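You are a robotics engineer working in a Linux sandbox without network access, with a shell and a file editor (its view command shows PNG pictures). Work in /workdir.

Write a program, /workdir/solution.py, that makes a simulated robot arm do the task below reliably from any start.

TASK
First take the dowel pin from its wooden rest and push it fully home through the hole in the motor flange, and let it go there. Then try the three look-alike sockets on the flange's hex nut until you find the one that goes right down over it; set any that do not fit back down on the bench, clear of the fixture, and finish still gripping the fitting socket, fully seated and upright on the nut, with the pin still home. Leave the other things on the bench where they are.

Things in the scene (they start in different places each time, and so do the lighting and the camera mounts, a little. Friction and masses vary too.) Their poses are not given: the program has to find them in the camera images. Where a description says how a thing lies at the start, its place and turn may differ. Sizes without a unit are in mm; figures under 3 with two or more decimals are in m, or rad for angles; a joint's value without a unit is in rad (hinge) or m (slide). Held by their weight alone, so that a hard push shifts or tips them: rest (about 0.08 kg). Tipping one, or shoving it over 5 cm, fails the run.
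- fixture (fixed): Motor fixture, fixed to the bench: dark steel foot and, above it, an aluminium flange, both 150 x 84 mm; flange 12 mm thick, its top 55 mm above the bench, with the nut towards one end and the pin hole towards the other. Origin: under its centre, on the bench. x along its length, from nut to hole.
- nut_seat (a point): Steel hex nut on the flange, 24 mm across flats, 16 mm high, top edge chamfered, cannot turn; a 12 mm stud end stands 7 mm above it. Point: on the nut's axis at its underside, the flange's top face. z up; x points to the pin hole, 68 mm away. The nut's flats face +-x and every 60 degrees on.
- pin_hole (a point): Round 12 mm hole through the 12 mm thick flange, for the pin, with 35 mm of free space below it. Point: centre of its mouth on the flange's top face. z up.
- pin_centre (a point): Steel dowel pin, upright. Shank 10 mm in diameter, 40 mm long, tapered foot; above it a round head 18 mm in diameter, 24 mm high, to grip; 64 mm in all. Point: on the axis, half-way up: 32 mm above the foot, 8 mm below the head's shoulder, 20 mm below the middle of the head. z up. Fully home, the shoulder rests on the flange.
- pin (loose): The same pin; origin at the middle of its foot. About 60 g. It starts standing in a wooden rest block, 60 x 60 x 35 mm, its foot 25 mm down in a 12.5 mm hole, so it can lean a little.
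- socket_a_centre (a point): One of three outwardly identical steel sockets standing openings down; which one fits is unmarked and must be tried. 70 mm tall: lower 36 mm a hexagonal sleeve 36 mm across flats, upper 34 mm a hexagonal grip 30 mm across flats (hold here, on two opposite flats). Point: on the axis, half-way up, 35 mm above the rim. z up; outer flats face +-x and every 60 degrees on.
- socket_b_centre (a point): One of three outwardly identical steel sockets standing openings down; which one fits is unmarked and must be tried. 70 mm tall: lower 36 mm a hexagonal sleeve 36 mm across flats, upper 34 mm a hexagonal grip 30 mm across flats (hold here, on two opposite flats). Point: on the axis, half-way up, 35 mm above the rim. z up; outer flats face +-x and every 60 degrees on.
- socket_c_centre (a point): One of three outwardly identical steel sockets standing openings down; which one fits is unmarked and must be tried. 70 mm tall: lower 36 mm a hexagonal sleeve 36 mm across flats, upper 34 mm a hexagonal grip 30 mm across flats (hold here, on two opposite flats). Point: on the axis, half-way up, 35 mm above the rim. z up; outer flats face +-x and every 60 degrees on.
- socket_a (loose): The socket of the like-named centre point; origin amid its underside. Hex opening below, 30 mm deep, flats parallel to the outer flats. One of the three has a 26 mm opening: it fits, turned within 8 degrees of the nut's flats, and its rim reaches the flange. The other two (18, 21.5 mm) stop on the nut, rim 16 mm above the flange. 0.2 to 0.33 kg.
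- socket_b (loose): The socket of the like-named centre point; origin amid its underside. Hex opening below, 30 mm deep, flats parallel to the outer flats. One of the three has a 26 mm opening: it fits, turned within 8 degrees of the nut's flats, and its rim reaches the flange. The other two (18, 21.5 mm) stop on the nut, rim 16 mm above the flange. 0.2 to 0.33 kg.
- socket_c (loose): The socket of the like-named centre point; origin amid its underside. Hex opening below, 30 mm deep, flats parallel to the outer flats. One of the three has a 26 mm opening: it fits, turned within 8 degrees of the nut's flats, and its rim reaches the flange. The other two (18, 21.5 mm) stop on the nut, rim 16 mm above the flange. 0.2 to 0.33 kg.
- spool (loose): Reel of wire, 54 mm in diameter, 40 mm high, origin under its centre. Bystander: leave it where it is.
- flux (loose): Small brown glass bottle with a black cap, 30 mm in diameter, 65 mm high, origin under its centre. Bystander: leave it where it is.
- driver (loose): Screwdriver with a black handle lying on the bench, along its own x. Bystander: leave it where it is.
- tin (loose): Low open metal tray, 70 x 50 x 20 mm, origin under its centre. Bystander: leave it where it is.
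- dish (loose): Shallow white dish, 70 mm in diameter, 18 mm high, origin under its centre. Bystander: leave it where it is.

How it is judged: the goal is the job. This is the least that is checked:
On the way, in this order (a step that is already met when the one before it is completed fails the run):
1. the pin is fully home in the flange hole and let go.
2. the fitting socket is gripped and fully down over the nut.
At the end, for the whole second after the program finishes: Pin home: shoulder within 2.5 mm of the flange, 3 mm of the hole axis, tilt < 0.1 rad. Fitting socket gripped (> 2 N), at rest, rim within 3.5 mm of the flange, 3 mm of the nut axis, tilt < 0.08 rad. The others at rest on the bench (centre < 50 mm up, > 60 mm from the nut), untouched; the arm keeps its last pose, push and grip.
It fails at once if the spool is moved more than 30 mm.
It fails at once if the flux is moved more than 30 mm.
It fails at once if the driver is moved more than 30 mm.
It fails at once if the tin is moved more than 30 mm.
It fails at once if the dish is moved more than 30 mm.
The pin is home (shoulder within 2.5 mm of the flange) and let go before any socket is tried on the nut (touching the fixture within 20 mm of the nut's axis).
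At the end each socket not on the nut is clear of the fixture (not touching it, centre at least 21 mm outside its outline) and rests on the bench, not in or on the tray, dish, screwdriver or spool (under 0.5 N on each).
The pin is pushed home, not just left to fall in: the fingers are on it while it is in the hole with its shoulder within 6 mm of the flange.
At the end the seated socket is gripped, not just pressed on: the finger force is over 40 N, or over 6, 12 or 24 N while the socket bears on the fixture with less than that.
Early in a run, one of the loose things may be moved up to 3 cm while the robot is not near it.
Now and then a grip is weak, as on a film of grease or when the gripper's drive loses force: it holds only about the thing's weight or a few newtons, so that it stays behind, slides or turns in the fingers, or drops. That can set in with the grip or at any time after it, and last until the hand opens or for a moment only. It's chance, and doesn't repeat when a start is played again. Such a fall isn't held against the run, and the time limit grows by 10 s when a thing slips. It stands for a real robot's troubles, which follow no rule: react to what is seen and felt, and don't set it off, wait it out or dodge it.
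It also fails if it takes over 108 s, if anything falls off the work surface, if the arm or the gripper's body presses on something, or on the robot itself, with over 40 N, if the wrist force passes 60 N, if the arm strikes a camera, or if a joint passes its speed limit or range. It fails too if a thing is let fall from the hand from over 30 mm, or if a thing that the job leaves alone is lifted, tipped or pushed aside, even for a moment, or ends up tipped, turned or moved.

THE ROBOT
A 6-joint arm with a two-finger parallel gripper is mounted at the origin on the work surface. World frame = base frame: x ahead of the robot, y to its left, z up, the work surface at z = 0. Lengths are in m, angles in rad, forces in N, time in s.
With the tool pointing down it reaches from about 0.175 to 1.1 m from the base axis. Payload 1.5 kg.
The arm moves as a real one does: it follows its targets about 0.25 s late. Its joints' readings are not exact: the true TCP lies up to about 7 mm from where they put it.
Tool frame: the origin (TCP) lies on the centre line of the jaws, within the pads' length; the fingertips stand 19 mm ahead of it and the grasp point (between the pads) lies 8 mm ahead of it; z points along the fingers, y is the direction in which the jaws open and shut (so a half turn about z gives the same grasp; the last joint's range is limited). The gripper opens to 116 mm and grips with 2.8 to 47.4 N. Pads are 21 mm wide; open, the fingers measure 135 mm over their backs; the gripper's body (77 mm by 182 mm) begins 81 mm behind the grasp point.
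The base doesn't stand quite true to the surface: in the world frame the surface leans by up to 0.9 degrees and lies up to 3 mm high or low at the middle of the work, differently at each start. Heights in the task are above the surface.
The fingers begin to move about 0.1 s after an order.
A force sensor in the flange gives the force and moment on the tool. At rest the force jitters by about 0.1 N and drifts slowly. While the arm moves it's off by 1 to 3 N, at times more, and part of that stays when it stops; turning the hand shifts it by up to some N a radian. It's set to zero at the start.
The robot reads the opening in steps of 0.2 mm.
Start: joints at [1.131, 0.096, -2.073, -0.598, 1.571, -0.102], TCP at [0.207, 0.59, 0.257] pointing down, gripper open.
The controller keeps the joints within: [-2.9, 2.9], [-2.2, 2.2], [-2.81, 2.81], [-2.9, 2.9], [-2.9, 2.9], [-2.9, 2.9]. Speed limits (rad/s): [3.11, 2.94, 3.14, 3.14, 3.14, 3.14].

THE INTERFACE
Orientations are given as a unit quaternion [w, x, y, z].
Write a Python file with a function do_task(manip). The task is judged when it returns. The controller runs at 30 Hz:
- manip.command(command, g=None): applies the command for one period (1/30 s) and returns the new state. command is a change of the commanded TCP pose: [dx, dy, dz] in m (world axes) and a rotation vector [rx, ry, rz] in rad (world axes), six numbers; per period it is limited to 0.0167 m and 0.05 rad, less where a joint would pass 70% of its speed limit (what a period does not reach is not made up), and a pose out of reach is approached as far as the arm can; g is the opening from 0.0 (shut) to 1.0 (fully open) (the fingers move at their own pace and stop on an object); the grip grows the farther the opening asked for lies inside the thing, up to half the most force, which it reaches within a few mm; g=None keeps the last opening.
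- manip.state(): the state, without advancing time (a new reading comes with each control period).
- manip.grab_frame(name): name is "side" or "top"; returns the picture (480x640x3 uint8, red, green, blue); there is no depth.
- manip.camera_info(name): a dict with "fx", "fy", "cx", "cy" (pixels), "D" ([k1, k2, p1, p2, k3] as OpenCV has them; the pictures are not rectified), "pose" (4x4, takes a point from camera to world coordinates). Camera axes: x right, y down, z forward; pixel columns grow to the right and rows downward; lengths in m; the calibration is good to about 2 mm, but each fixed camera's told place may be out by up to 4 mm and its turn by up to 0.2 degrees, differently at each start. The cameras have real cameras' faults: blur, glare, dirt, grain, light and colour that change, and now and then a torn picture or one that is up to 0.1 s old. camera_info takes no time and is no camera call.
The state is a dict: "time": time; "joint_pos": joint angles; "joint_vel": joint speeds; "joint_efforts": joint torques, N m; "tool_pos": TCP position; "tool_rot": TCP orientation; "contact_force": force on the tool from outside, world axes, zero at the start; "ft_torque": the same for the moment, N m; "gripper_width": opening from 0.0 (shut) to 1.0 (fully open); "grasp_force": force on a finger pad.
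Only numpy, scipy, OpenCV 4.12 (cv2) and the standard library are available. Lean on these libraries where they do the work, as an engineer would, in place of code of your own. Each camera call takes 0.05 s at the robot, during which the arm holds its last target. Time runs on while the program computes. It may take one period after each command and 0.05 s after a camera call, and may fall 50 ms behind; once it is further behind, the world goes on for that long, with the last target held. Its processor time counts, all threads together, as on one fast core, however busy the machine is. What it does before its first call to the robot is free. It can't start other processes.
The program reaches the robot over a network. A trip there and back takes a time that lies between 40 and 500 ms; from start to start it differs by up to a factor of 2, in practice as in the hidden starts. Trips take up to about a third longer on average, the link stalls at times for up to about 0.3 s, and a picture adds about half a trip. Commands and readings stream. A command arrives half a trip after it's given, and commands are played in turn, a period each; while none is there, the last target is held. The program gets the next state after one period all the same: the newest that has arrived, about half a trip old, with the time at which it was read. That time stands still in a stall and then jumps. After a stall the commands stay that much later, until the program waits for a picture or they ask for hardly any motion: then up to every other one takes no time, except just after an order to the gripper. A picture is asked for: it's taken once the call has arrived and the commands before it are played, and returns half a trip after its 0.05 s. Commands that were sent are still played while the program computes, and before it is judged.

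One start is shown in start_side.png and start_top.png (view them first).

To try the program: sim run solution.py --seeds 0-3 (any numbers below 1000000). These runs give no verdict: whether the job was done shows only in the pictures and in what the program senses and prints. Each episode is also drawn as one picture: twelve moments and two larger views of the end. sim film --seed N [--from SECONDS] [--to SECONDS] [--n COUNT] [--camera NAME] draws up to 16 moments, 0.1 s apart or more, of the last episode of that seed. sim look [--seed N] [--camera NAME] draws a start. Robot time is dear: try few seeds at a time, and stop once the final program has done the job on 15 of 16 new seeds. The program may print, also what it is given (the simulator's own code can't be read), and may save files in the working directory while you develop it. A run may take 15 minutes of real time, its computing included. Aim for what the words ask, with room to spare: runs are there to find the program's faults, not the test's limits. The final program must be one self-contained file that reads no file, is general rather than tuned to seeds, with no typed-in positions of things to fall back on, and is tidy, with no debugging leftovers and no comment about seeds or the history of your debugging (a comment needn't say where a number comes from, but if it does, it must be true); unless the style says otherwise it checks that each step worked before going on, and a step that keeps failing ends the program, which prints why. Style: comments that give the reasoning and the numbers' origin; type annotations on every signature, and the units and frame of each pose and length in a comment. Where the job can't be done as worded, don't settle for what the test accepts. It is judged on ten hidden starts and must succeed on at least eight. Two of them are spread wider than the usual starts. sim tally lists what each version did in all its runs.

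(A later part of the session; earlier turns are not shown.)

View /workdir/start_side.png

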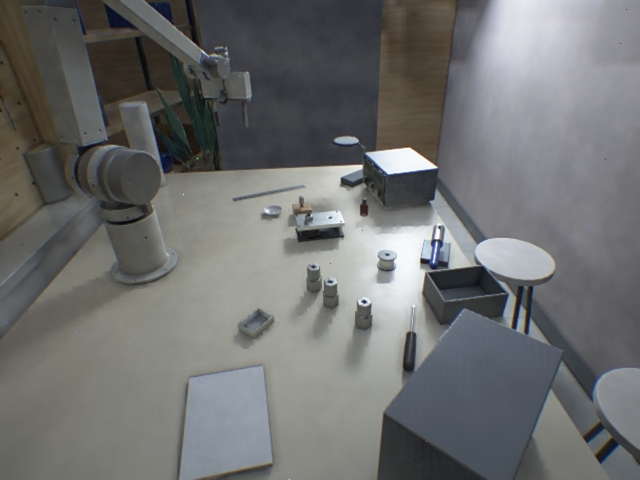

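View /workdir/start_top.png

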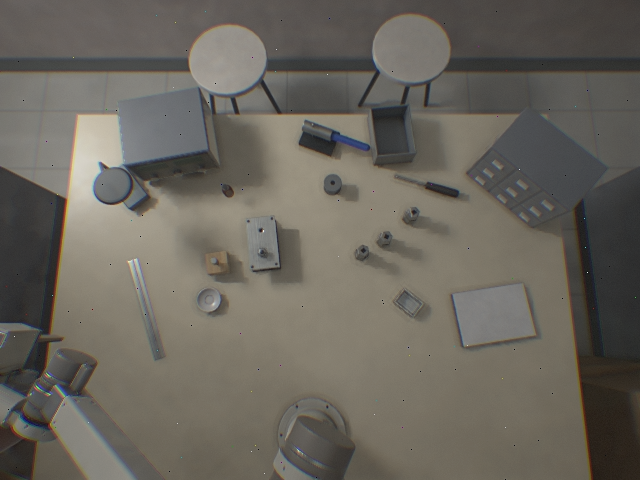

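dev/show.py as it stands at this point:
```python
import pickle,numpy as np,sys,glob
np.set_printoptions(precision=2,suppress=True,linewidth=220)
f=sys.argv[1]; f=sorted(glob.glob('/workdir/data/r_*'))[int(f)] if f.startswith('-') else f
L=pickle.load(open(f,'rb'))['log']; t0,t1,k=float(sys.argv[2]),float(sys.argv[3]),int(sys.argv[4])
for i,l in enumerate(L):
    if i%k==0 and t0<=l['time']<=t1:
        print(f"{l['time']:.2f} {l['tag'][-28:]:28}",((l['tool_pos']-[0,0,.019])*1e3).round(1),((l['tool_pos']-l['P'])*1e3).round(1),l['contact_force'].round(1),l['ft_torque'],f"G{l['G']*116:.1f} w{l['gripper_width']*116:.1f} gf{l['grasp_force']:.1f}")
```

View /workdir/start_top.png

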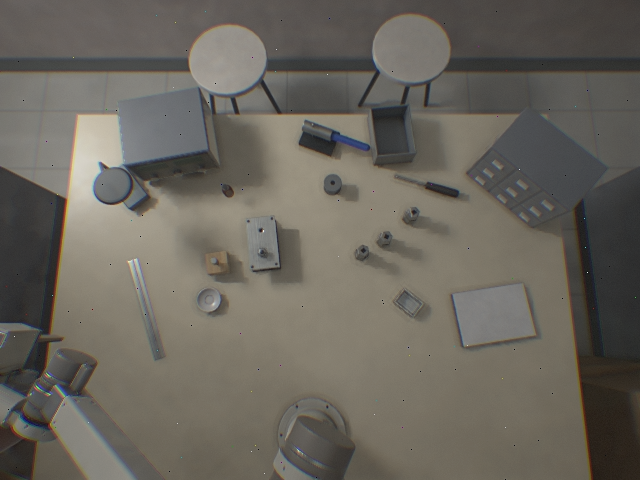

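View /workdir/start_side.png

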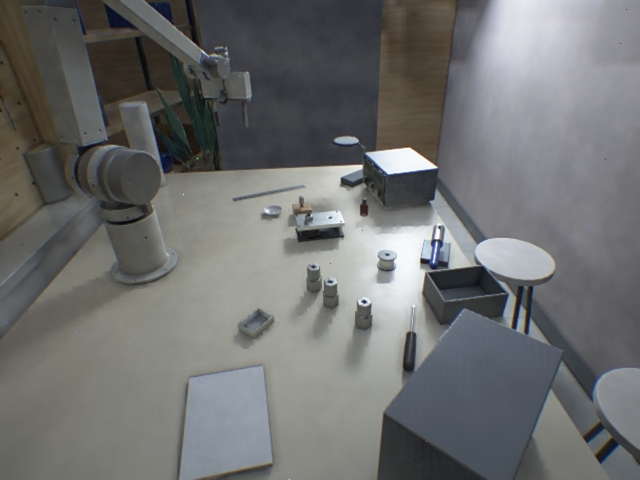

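```bash
cd /workdir; python3 - <<'E'
import pickle,glob,numpy as np
np.set_printoptions(precision=1,suppress=True,linewidth=200)
for f in sorted(glob.glob('data/r_*'))[-8:]:
    L=pickle.load(open(f,'rb'))['log']
    fz=np.array([l['contact_force'] for l in L if 'travel' in l['tag']])
    print(f,L[-1]['time'],L[-1]['tag'],'travel force range',fz.min(0),fz.max(0))
E
sim tally | tail -20
```

```text
data/r_1799223428.782.pkl 60.6083 seat_socket.try_socket.rest_on travel force range [-19.3 -15.4  -4. ] [10.   6.9 20.6]
data/r_1799223437.320.pkl 68.1333 seat_socket.try_socket.rest_on travel force range [-17.8  -5.   -5.6] [ 6.2  4.8 29.3]
data/r_1799223440.613.pkl 80.8833 seat_socket.try_socket.rest_on travel force range [-8.4 -7.8 -5.3] [ 2.4  1.9 16.5]
data/r_1799223450.765.pkl 83.3833 seat_socket.try_socket.rest_on travel force range [-21.3  -4.1  -6.7] [ 7.4  9.5 32. ]
version 1, dev/collect.py: 28 runs, on seeds 0-27; peak wrist force 0 N, highest fall 0 mm, largest shift of a thing to be left alone 0 mm
version 2, dev/probe1.py: 1 runs, on seeds 3; peak wrist force 60 N, highest fall 0 mm, largest shift of a thing to be left alone 0 mm
version 3, dev/probe2.py: 1 runs, on seeds 3; peak wrist force 60 N, highest fall 0 mm, largest shift of a thing to be left alone 0 mm
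version 4, dev/probe3.py: 1 runs, on seeds 3; peak wrist force 24 N, highest fall 0 mm, largest shift of a thing to be left alone 0 mm
version 5, dev/logged.py: 2 runs, on seeds 0-1; peak wrist force 37 N, highest fall 0 mm, largest shift of a thing to be left alone 2 mm
version 6, dev/probe4.py: 2 runs, on seeds 0,3; peak wrist force 53 N, highest fall 0 mm, largest shift of a thing to be left alone 1 mm
version 7, dev/logged.py: 4 runs, on seeds 0-3; peak wrist force 35 N, highest fall 0 mm, largest shift of a thing to be left alone 7 mm
version 8, dev/logged.py: 4 runs, on seeds 0,3-5; peak wrist force 61 N, highest fall 0 mm, largest shift of a thing to be left alone 1 mm
The program as it stands hasn't run.
Traceback (most recent call last):
  File "<stdin>", line 6, in <module>
ValueError: zero-size array to reduction operation minimum which has no identity
```

```bash
cd /workdir; python3 - <<'E'
import pickle,glob,numpy as np,itertools
np.set_printoptions(precision=1,suppress=True,linewidth=200)
for f in sorted(glob.glob('data/r_*'))[-4:]:
    L=pickle.load(open(f,'rb'))['log']
    print(f,L[-1]['time'],L[-1]['tag'])
    for k,g in itertools.groupby(L,lambda l:l['tag']):
        g=list(g)
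        if 'settle' in k and any(w in k for w in('enter','try','put')): print('   ',k,g[-1]['time'],g[-1]['contact_force'])
E
```

```text
data/r_1799223630.801.pkl 17.5583 run.feel_fixture.feel_nut
data/r_1799223651.769.pkl 44.0833 enter_hole.find_way.sweep
    enter_hole.settle.wait 25.4417 [ 7.9 -9.  -0.8]
data/r_1799223677.904.pkl 70.9 run.seat_socket.wait
    enter_hole.settle.wait 27.0583 [ 0.7 -2.3 -1.2]
    try_socket.settle.wait 48.0333 [-1.7 -3.4 -2.9]
    put_back.settle.wait 54.0583 [-1.7 -3.5 -3. ]
    try_socket.settle.wait 62.5667 [ 0.  -1.2 -2.8]
data/r_1799223697.251.pkl 91.5917 run.seat_socket.wait
    enter_hole.settle.wait 25.9667 [ 0.   4.8 -0.6]
    try_socket.settle.wait 47.3917 [ 3.9  7.  -2.5]
    put_back.settle.wait 55.4417 [ 4.3  7.4 -3.2]
    try_socket.settle.wait 64.5167 [ 0.5  4.6 -2.7]
    put_back.settle.wait 71.9417 [-0.5  4.3 -2.9]
    try_socket.settle.wait 81.35 [ 3.9  7.4 -2.1]
```

```bash
cd /workdir; python3 dev/show.py data/r_1799223651.769.pkl 25.4 33.5 3
```

```text
25.43 enter_hole.settle.wait       [515.7 -72.8 110.1] [1.  2.3 2.1] [ 7.8 -9.1 -1.1] [-0.31 -0.27 -0.11] G13.0 w17.9 gf23.0
25.52 nter_hole.find_way.feel_down [515.8 -73.5 109.9] [1.1 1.6 2.3] [ 8.  -9.  -0.5] [-0.31 -0.27 -0.1 ] G13.0 w17.9 gf23.0
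25.62 nter_hole.find_way.feel_down [515.8 -74.1 110. ] [1.2 1.1 2.7] [ 8.1 -9.2 -0.4] [-0.31 -0.28 -0.11] G13.0 w17.9 gf23.0
25.73 nter_hole.find_way.feel_down [515.6 -74.4 109.8] [1.1 0.8 2.7] [ 7.6 -9.1  0.2] [-0.3  -0.28 -0.1 ] G13.0 w17.9 gf23.0
25.82 nter_hole.find_way.feel_down [515.3 -74.6 109.1] [0.8 0.7 2.5] [ 7.6 -9.1 -0.3] [-0.31 -0.27 -0.11] G13.0 w17.9 gf23.0
25.92 nter_hole.find_way.feel_down [515.  -74.7 108.5] [0.5 0.6 2.5] [ 7.8 -8.9 -0.5] [-0.3  -0.28 -0.11] G13.0 w17.9 gf23.0
26.02 nter_hole.find_way.feel_down [514.8 -74.7 108.1] [0.4 0.6 2.6] [ 7.6 -8.9 -0.1] [-0.29 -0.27 -0.11] G13.0 w17.9 gf23.0
26.12 nter_hole.find_way.feel_down [514.8 -74.8 107.8] [0.4 0.5 2.6] [ 7.8 -9.2 -0. ] [-0.3  -0.29 -0.11] G13.0 w17.9 gf23.0
26.22 nter_hole.find_way.feel_down [514.7 -74.8 107.3] [0.4 0.5 2.6] [ 7.5 -9.  -0.4] [-0.32 -0.27 -0.1 ] G13.0 w17.9 gf23.0
26.32 nter_hole.find_way.feel_down [514.6 -74.8 106.6] [0.3 0.5 2.6] [ 7.6 -9.3 -0.4] [-0.32 -0.28 -0.11] G13.0 w17.9 gf23.0
26.42 nter_hole.find_way.feel_down [514.6 -74.8 106.2] [0.2 0.5 2.6] [ 7.8 -9.4 -0.4] [-0.31 -0.26 -0.1 ] G13.0 w17.9 gf23.0
26.52 nter_hole.find_way.feel_down [514.6 -74.8 105.8] [0.3 0.5 2.6] [ 7.5 -9.  -0.3] [-0.31 -0.27 -0.1 ] G13.0 w17.9 gf23.0
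26.62 nter_hole.find_way.feel_down [514.6 -74.8 105.3] [0.3 0.5 2.5] [ 7.7 -9.6 -0.3] [-0.34 -0.25 -0.1 ] G13.0 w17.9 gf23.0
26.72 nter_hole.find_way.feel_down [514.6 -74.8 104.8] [0.2 0.5 2.6] [ 7.6 -9.3 -0.5] [-0.31 -0.26 -0.1 ] G13.0 w17.9 gf23.0
26.82 nter_hole.find_way.feel_down [514.6 -74.8 104.3] [0.2 0.5 2.6] [ 7.7 -9.4 -0.4] [-0.31 -0.26 -0.11] G13.0 w17.9 gf23.0
26.92 nter_hole.find_way.feel_down [514.6 -74.8 103.9] [0.2 0.5 2.6] [ 7.7 -9.3 -0.5] [-0.32 -0.27 -0.1 ] G13.0 w17.9 gf23.0
26.92 nter_hole.find_way.feel_down [514.6 -74.8 103.9] [0.2 0.5 2.7] [ 7.7 -9.3 -0.5] [-0.32 -0.27 -0.1 ] G13.0 w17.9 gf23.0
26.92 nter_hole.find_way.feel_down [514.6 -74.8 103.9] [0.2 0.5 2.7] [ 7.7 -9.3 -0.5] [-0.32 -0.27 -0.1 ] G13.0 w17.9 gf23.0
27.22 nter_hole.find_way.feel_down [514.5 -74.9 102.5] [0.2 0.4 1.8] [ 7.7 -9.2 -0.6] [-0.3  -0.28 -0.1 ] G13.0 w17.9 gf23.0
27.32 nter_hole.find_way.feel_down [514.5 -74.9 102.3] [0.2 0.4 2.3] [ 7.8 -9.  -0.6] [-0.31 -0.28 -0.11] G13.0 w17.9 gf23.0
27.42 nter_hole.find_way.feel_down [514.5 -74.9 102.2] [0.2 0.4 2.7] [ 7.9 -9.1 -0.3] [-0.3  -0.29 -0.11] G13.0 w17.9 gf23.0
27.52 nter_hole.find_way.feel_down [514.5 -74.9 102. ] [0.2 0.4 2.7] [ 8.  -8.8 -0.3] [-0.31 -0.28 -0.11] G13.0 w17.9 gf23.0
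27.62 nter_hole.find_way.feel_down [514.6 -74.9 101.6] [0.2 0.4 2.6] [ 7.7 -8.8 -0.3] [-0.3  -0.27 -0.1 ] G13.0 w17.9 gf23.0
27.72 nter_hole.find_way.feel_down [514.5 -74.9 101.1] [0.2 0.4 2.6] [ 7.8 -9.  -0.7] [-0.31 -0.28 -0.1 ] G13.0 w17.9 gf23.0
27.82 nter_hole.find_way.feel_down [514.5 -74.9 100.5] [0.2 0.4 2.6] [ 7.7 -9.1 -0.4] [-0.31 -0.26 -0.11] G13.0 w17.9 gf23.0
27.93 nter_hole.find_way.feel_down [514.5 -74.9 100.1] [0.2 0.4 2.6] [ 7.4 -9.2  0.1] [-0.31 -0.26 -0.1 ] G13.0 w17.9 gf23.1
28.02 nter_hole.find_way.feel_down [514.8 -75.   99.9] [0.5 0.3 2.7] [ 7.5 -8.5  2.2] [-0.23 -0.25 -0.1 ] G13.0 w17.9 gf23.1
28.12 nter_hole.find_way.feel_down [515.2 -75.1  99.8] [0.9 0.2 2.7] [ 7.7 -7.9  5.5] [-0.11 -0.23 -0.11] G13.0 w17.9 gf23.2
28.22 nter_hole.find_way.feel_down [515.5 -75.1  99.7] [1.2 0.1 2.7] [ 7.2 -7.6  7.9] [-0.03 -0.22 -0.1 ] G13.0 w17.9 gf23.2
28.32 nter_hole.find_way.feel_down [515.8 -75.2  99.7] [1.5 0.1 2.7] [ 7.5 -7.7  9.5] [ 0.04 -0.22 -0.1 ] G13.0 w17.9 gf23.2
28.42 enter_hole.find_way.sweep    [516.  -75.3  99.7] [1.7 0.2 2.7] [ 7.1 -7.2 10.5] [ 0.06 -0.22 -0.11] G13.0 w17.9 gf23.3
28.42 enter_hole.find_way.sweep    [516.  -75.3  99.7] [1.8 0.7 2.7] [ 7.1 -7.2 10.5] [ 0.06 -0.22 -0.11] G13.0 w17.9 gf23.3
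28.42 enter_hole.find_way.sweep    [516.  -75.3  99.7] [1.9 1.2 2.7] [ 7.1 -7.2 10.5] [ 0.06 -0.22 -0.11] G13.0 w17.9 gf23.3
28.72 enter_hole.find_way.sweep    [516.2 -75.3  99.6] [2.2 1.6 2.7] [ 7.6 -7.1 11.5] [ 0.11 -0.22 -0.1 ] G13.0 w17.9 gf23.3
28.82 enter_hole.find_way.sweep    [516.3 -75.3  99.6] [2.3 2.1 2.7] [ 7.2 -7.  11.4] [ 0.11 -0.22 -0.11] G13.0 w17.9 gf23.3
28.93 enter_hole.find_way.sweep    [516.3 -75.3  99.6] [2.4 2.6 2.7] [ 7.5 -7.2 11.6] [ 0.12 -0.21 -0.11] G13.0 w17.9 gf23.3
29.02 enter_hole.find_way.sweep    [516.3 -75.3  99.6] [2.4 3.1 2.7] [ 7.7 -6.9 11.8] [ 0.12 -0.22 -0.12] G13.0 w17.9 gf23.3
29.12 enter_hole.find_way.sweep    [516.3 -75.7  99.6] [2.5 3.2 2.7] [ 7.9 -6.  12. ] [ 0.41 -0.27 -0.1 ] G13.0 w17.7 gf23.2
29.23 enter_hole.find_way.sweep    [516.3 -76.1  99.7] [2.5 3.3 2.7] [ 7.4 -5.6 12.4] [ 0.64 -0.29 -0.09] G13.0 w17.7 gf23.1
29.32 enter_hole.find_way.sweep    [516.3 -76.6  99.7] [2.6 3.3 2.8] [ 8.  -5.5 13.3] [ 0.61 -0.31 -0.11] G13.0 w17.7 gf23.1
29.43 enter_hole.find_way.sweep    [516.2 -77.1  99.8] [2.7 3.3 2.8] [ 7.8 -5.  13.4] [ 0.64 -0.31 -0.11] G13.0 w17.7 gf23.1
29.52 enter_hole.find_way.sweep    [516.2 -77.5  99.8] [2.7 3.3 2.9] [ 7.7 -4.8 13.5] [ 0.67 -0.33 -0.11] G13.0 w17.7 gf23.1
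29.62 enter_hole.find_way.sweep    [516.2 -78.   99.8] [ 2.  -1.8  2.9] [ 7.4 -4.6 13.8] [ 0.71 -0.32 -0.09] G13.0 w17.7 gf23.1
29.72 enter_hole.find_way.sweep    [516.1 -78.5  99.9] [ 1.9 -2.8  2.9] [ 7.8 -4.8 14. ] [ 0.74 -0.33 -0.1 ] G13.0 w17.7 gf23.1
29.82 enter_hole.find_way.sweep    [516.1 -79.   99.9] [ 1.8 -3.8  3. ] [ 7.9 -4.4 14.7] [ 0.73 -0.32 -0.1 ] G13.0 w17.7 gf23.1
29.93 enter_hole.find_way.sweep    [516.1 -79.5  99.9] [ 1.7 -4.8  3. ] [ 8.  -4.5 14.6] [ 0.72 -0.33 -0.09] G13.0 w17.7 gf23.1
30.02 enter_hole.find_way.sweep    [516.  -79.7  99.9] [ 1.6 -5.5  3. ] [ 7.8 -4.9 14.6] [ 0.62 -0.33 -0.09] G13.0 w17.7 gf23.1
30.12 enter_hole.find_way.sweep    [516.  -79.7  99.9] [ 1.5 -6.   3. ] [ 7.9 -5.  14.7] [ 0.63 -0.32 -0.09] G13.0 w17.7 gf23.1
30.15 enter_hole.find_way.sweep    [516.  -79.7  99.9] [ 1.4 -6.5  3. ] [ 7.7 -5.2 14.8] [ 0.62 -0.33 -0.1 ] G13.0 w17.7 gf23.1
30.15 enter_hole.find_way.sweep    [516.  -79.7  99.9] [ 1.3 -7.   3. ] [ 7.7 -5.2 14.8] [ 0.62 -0.33 -0.1 ] G13.0 w17.7 gf23.1
30.43 enter_hole.find_way.sweep    [516.1 -79.2  99.9] [ 1.3 -6.9  3. ] [ 7.8 -7.3 13.1] [ 0.01 -0.27 -0.11] G13.0 w17.9 gf23.3
30.52 enter_hole.find_way.sweep    [516.1 -78.8  99.9] [ 1.3 -7.   3. ] [ 7.6 -9.1 12.4] [-0.4  -0.21 -0.12] G13.0 w17.9 gf23.5
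30.62 enter_hole.find_way.sweep    [516.1 -78.5  99.9] [ 1.2 -7.3  2.9] [ 7.4 -9.7 12.2] [-0.57 -0.2  -0.11] G13.0 w17.9 gf23.5
30.72 enter_hole.find_way.sweep    [516.1 -78.3  99.9] [ 1.2 -7.5  2.9] [  7.1 -10.3  11.4] [-0.78 -0.17 -0.11] G13.0 w17.9 gf23.6
30.82 enter_hole.find_way.sweep    [516.2 -77.8  99.9] [ 1.2 -7.5  2.9] [  7.4 -10.8  10.9] [-0.8  -0.17 -0.11] G13.0 w17.9 gf23.6
30.92 enter_hole.find_way.sweep    [516.3 -77.3  99.8] [ 1.1 -7.5  2.9] [  7.4 -10.5  10.3] [-0.68 -0.19 -0.11] G13.0 w17.9 gf23.6
31.02 enter_hole.find_way.sweep    [516.3 -76.8  99.8] [ 1.1 -7.5  2.9] [  7.4 -10.3   9.3] [-0.68 -0.18 -0.12] G13.0 w17.9 gf23.5
31.12 enter_hole.find_way.sweep    [516.4 -76.2  99.8] [ 1.1 -7.4  2.9] [  7.3 -10.6   8.6] [-0.7  -0.17 -0.12] G13.0 w17.9 gf23.5
31.23 enter_hole.find_way.sweep    [516.4 -75.7  99.8] [ 1.1 -7.4  2.9] [  7.6 -10.4   7.7] [-0.67 -0.2  -0.12] G13.0 w17.9 gf23.5
31.32 enter_hole.find_way.sweep    [516.5 -75.2  99.8] [ 1.1 -7.4  2.8] [  7.7 -10.2   6.5] [-0.61 -0.19 -0.1 ] G13.0 w17.9 gf23.4
31.42 enter_hole.find_way.sweep    [516.5 -74.7  99.7] [ 1.1 -7.4  2.8] [  7.7 -10.2   5.5] [-0.57 -0.19 -0.13] G13.0 w17.9 gf23.4
31.52 enter_hole.find_way.sweep    [516.6 -74.2  99.7] [ 1.1 -7.4  2.8] [  7.4 -10.2   5.7] [-0.56 -0.18 -0.11] G13.0 w17.9 gf23.4
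31.62 enter_hole.find_way.sweep    [516.7 -73.6  99.5] [ 1.  -7.3  2.6] [  7.4 -10.3   7.8] [-0.59 -0.19 -0.11] G13.0 w17.9 gf23.5
31.71 enter_hole.find_way.sweep    [516.7 -73.1  99.4] [ 1.  -7.3  2.5] [  7.3 -10.    5.9] [-0.56 -0.2  -0.11] G13.0 w17.9 gf23.4
31.82 enter_hole.find_way.sweep    [516.5 -72.3  99. ] [ 0.7 -6.9  2.1] [ 8.4 -9.3 -0. ] [-0.32 -0.27 -0.1 ] G13.0 w17.9 gf23.1
31.93 nter_hole.find_way.feel_down [516.  -70.7  98.3] [ 1.  -0.2  1.6] [ 7.8 -9.3 -0.8] [-0.32 -0.28 -0.11] G13.0 w17.9 gf23.1
32.02 nter_hole.find_way.feel_down [515.6 -68.9  97.8] [0.7 1.6 1.8] [ 7.7 -9.4 -0.2] [-0.4  -0.26 -0.1 ] G13.0 w17.9 gf23.1
32.12 nter_hole.find_way.feel_down [515.8 -67.7  97.8] [0.8 2.8 2.4] [  7.4 -12.6   1.2] [-1.23 -0.19 -0.12] G13.0 w17.9 gf23.5
32.23 nter_hole.find_way.feel_down [515.8 -67.   97.8] [0.9 3.5 2.7] [  7.  -14.8   1.9] [-1.79 -0.12 -0.12] G13.0 w18.0 gf23.8
32.33 nter_hole.find_way.feel_down [515.8 -66.7  97.7] [0.9 3.8 2.8] [  7.  -15.4   2.3] [-1.94 -0.1  -0.1 ] G13.0 w18.0 gf23.9
32.42 nter_hole.find_way.feel_down [515.8 -66.7  97.7] [0.9 3.8 2.7] [  7.3 -15.4   2.2] [-1.94 -0.11 -0.12] G13.0 w18.0 gf23.9
32.51 nter_hole.find_way.feel_down [515.8 -66.7  97.7] [0.9 3.8 2.9] [  7.2 -15.3   3.6] [-1.93 -0.1  -0.12] G13.0 w18.0 gf24.0
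32.62 enter_hole.find_way.move     [515.5 -66.8  97. ] [0.5 3.8 1.9] [  6.8 -16.4  -0.4] [-2.12 -0.08 -0.12] G13.0 w18.0 gf23.9
32.72 enter_hole.find_way.move     [515.3 -66.9  96.3] [ 0.3  3.7 -2.3] [  7.3 -16.3   2.3] [-2.17 -0.14 -0.12] G13.0 w18.0 gf24.1
32.82 enter_hole.find_way.move     [515.1 -67.1  95.9] [-0.4  4.2 -8.1] [  7.3 -15.7   2.3] [-2.01 -0.16 -0.12] G13.0 w18.0 gf23.9
32.92 enter_hole.find_way.move     [515.1 -67.2  95.8] [-2.   6.7 -9.5] [  7.  -15.5   1.9] [-1.93 -0.16 -0.12] G13.0 w18.0 gf23.9
33.02 enter_hole.find_way.move     [514.7 -67.2  95.8] [-3.7  8.9 -8.7] [  7.6 -15.1   1.5] [-1.92 -0.24 -0.1 ] G13.0 w18.0 gf23.9
33.12 enter_hole.find_way.move     [513.2 -67.3  96.6] [-5.3  9.1 -5.5] [  8.2 -13.6  -1.2] [-1.64 -0.41 -0.1 ] G13.0 w18.0 gf23.6
33.23 enter_hole.find_way.move     [512.6 -67.9  97.8] [-5.7  8.  -2.5] [  9.5 -10.7   0.3] [-0.81 -0.55 -0.1 ] G13.0 w17.9 gf23.3
33.33 enter_hole.find_way.move     [513.3 -69.8  99. ] [-4.9  6.1 -1.7] [ 8.6 -8.9 -0.7] [-0.31 -0.37 -0.1 ] G13.0 w17.9 gf23.1
33.42 find_way.settle.wait         [515.2 -72.2 100.6] [-3.   3.6 -0.4] [ 7.8 -9.  -0.3] [-0.32 -0.29 -0.1 ] G13.0 w17.9 gf23.1
```

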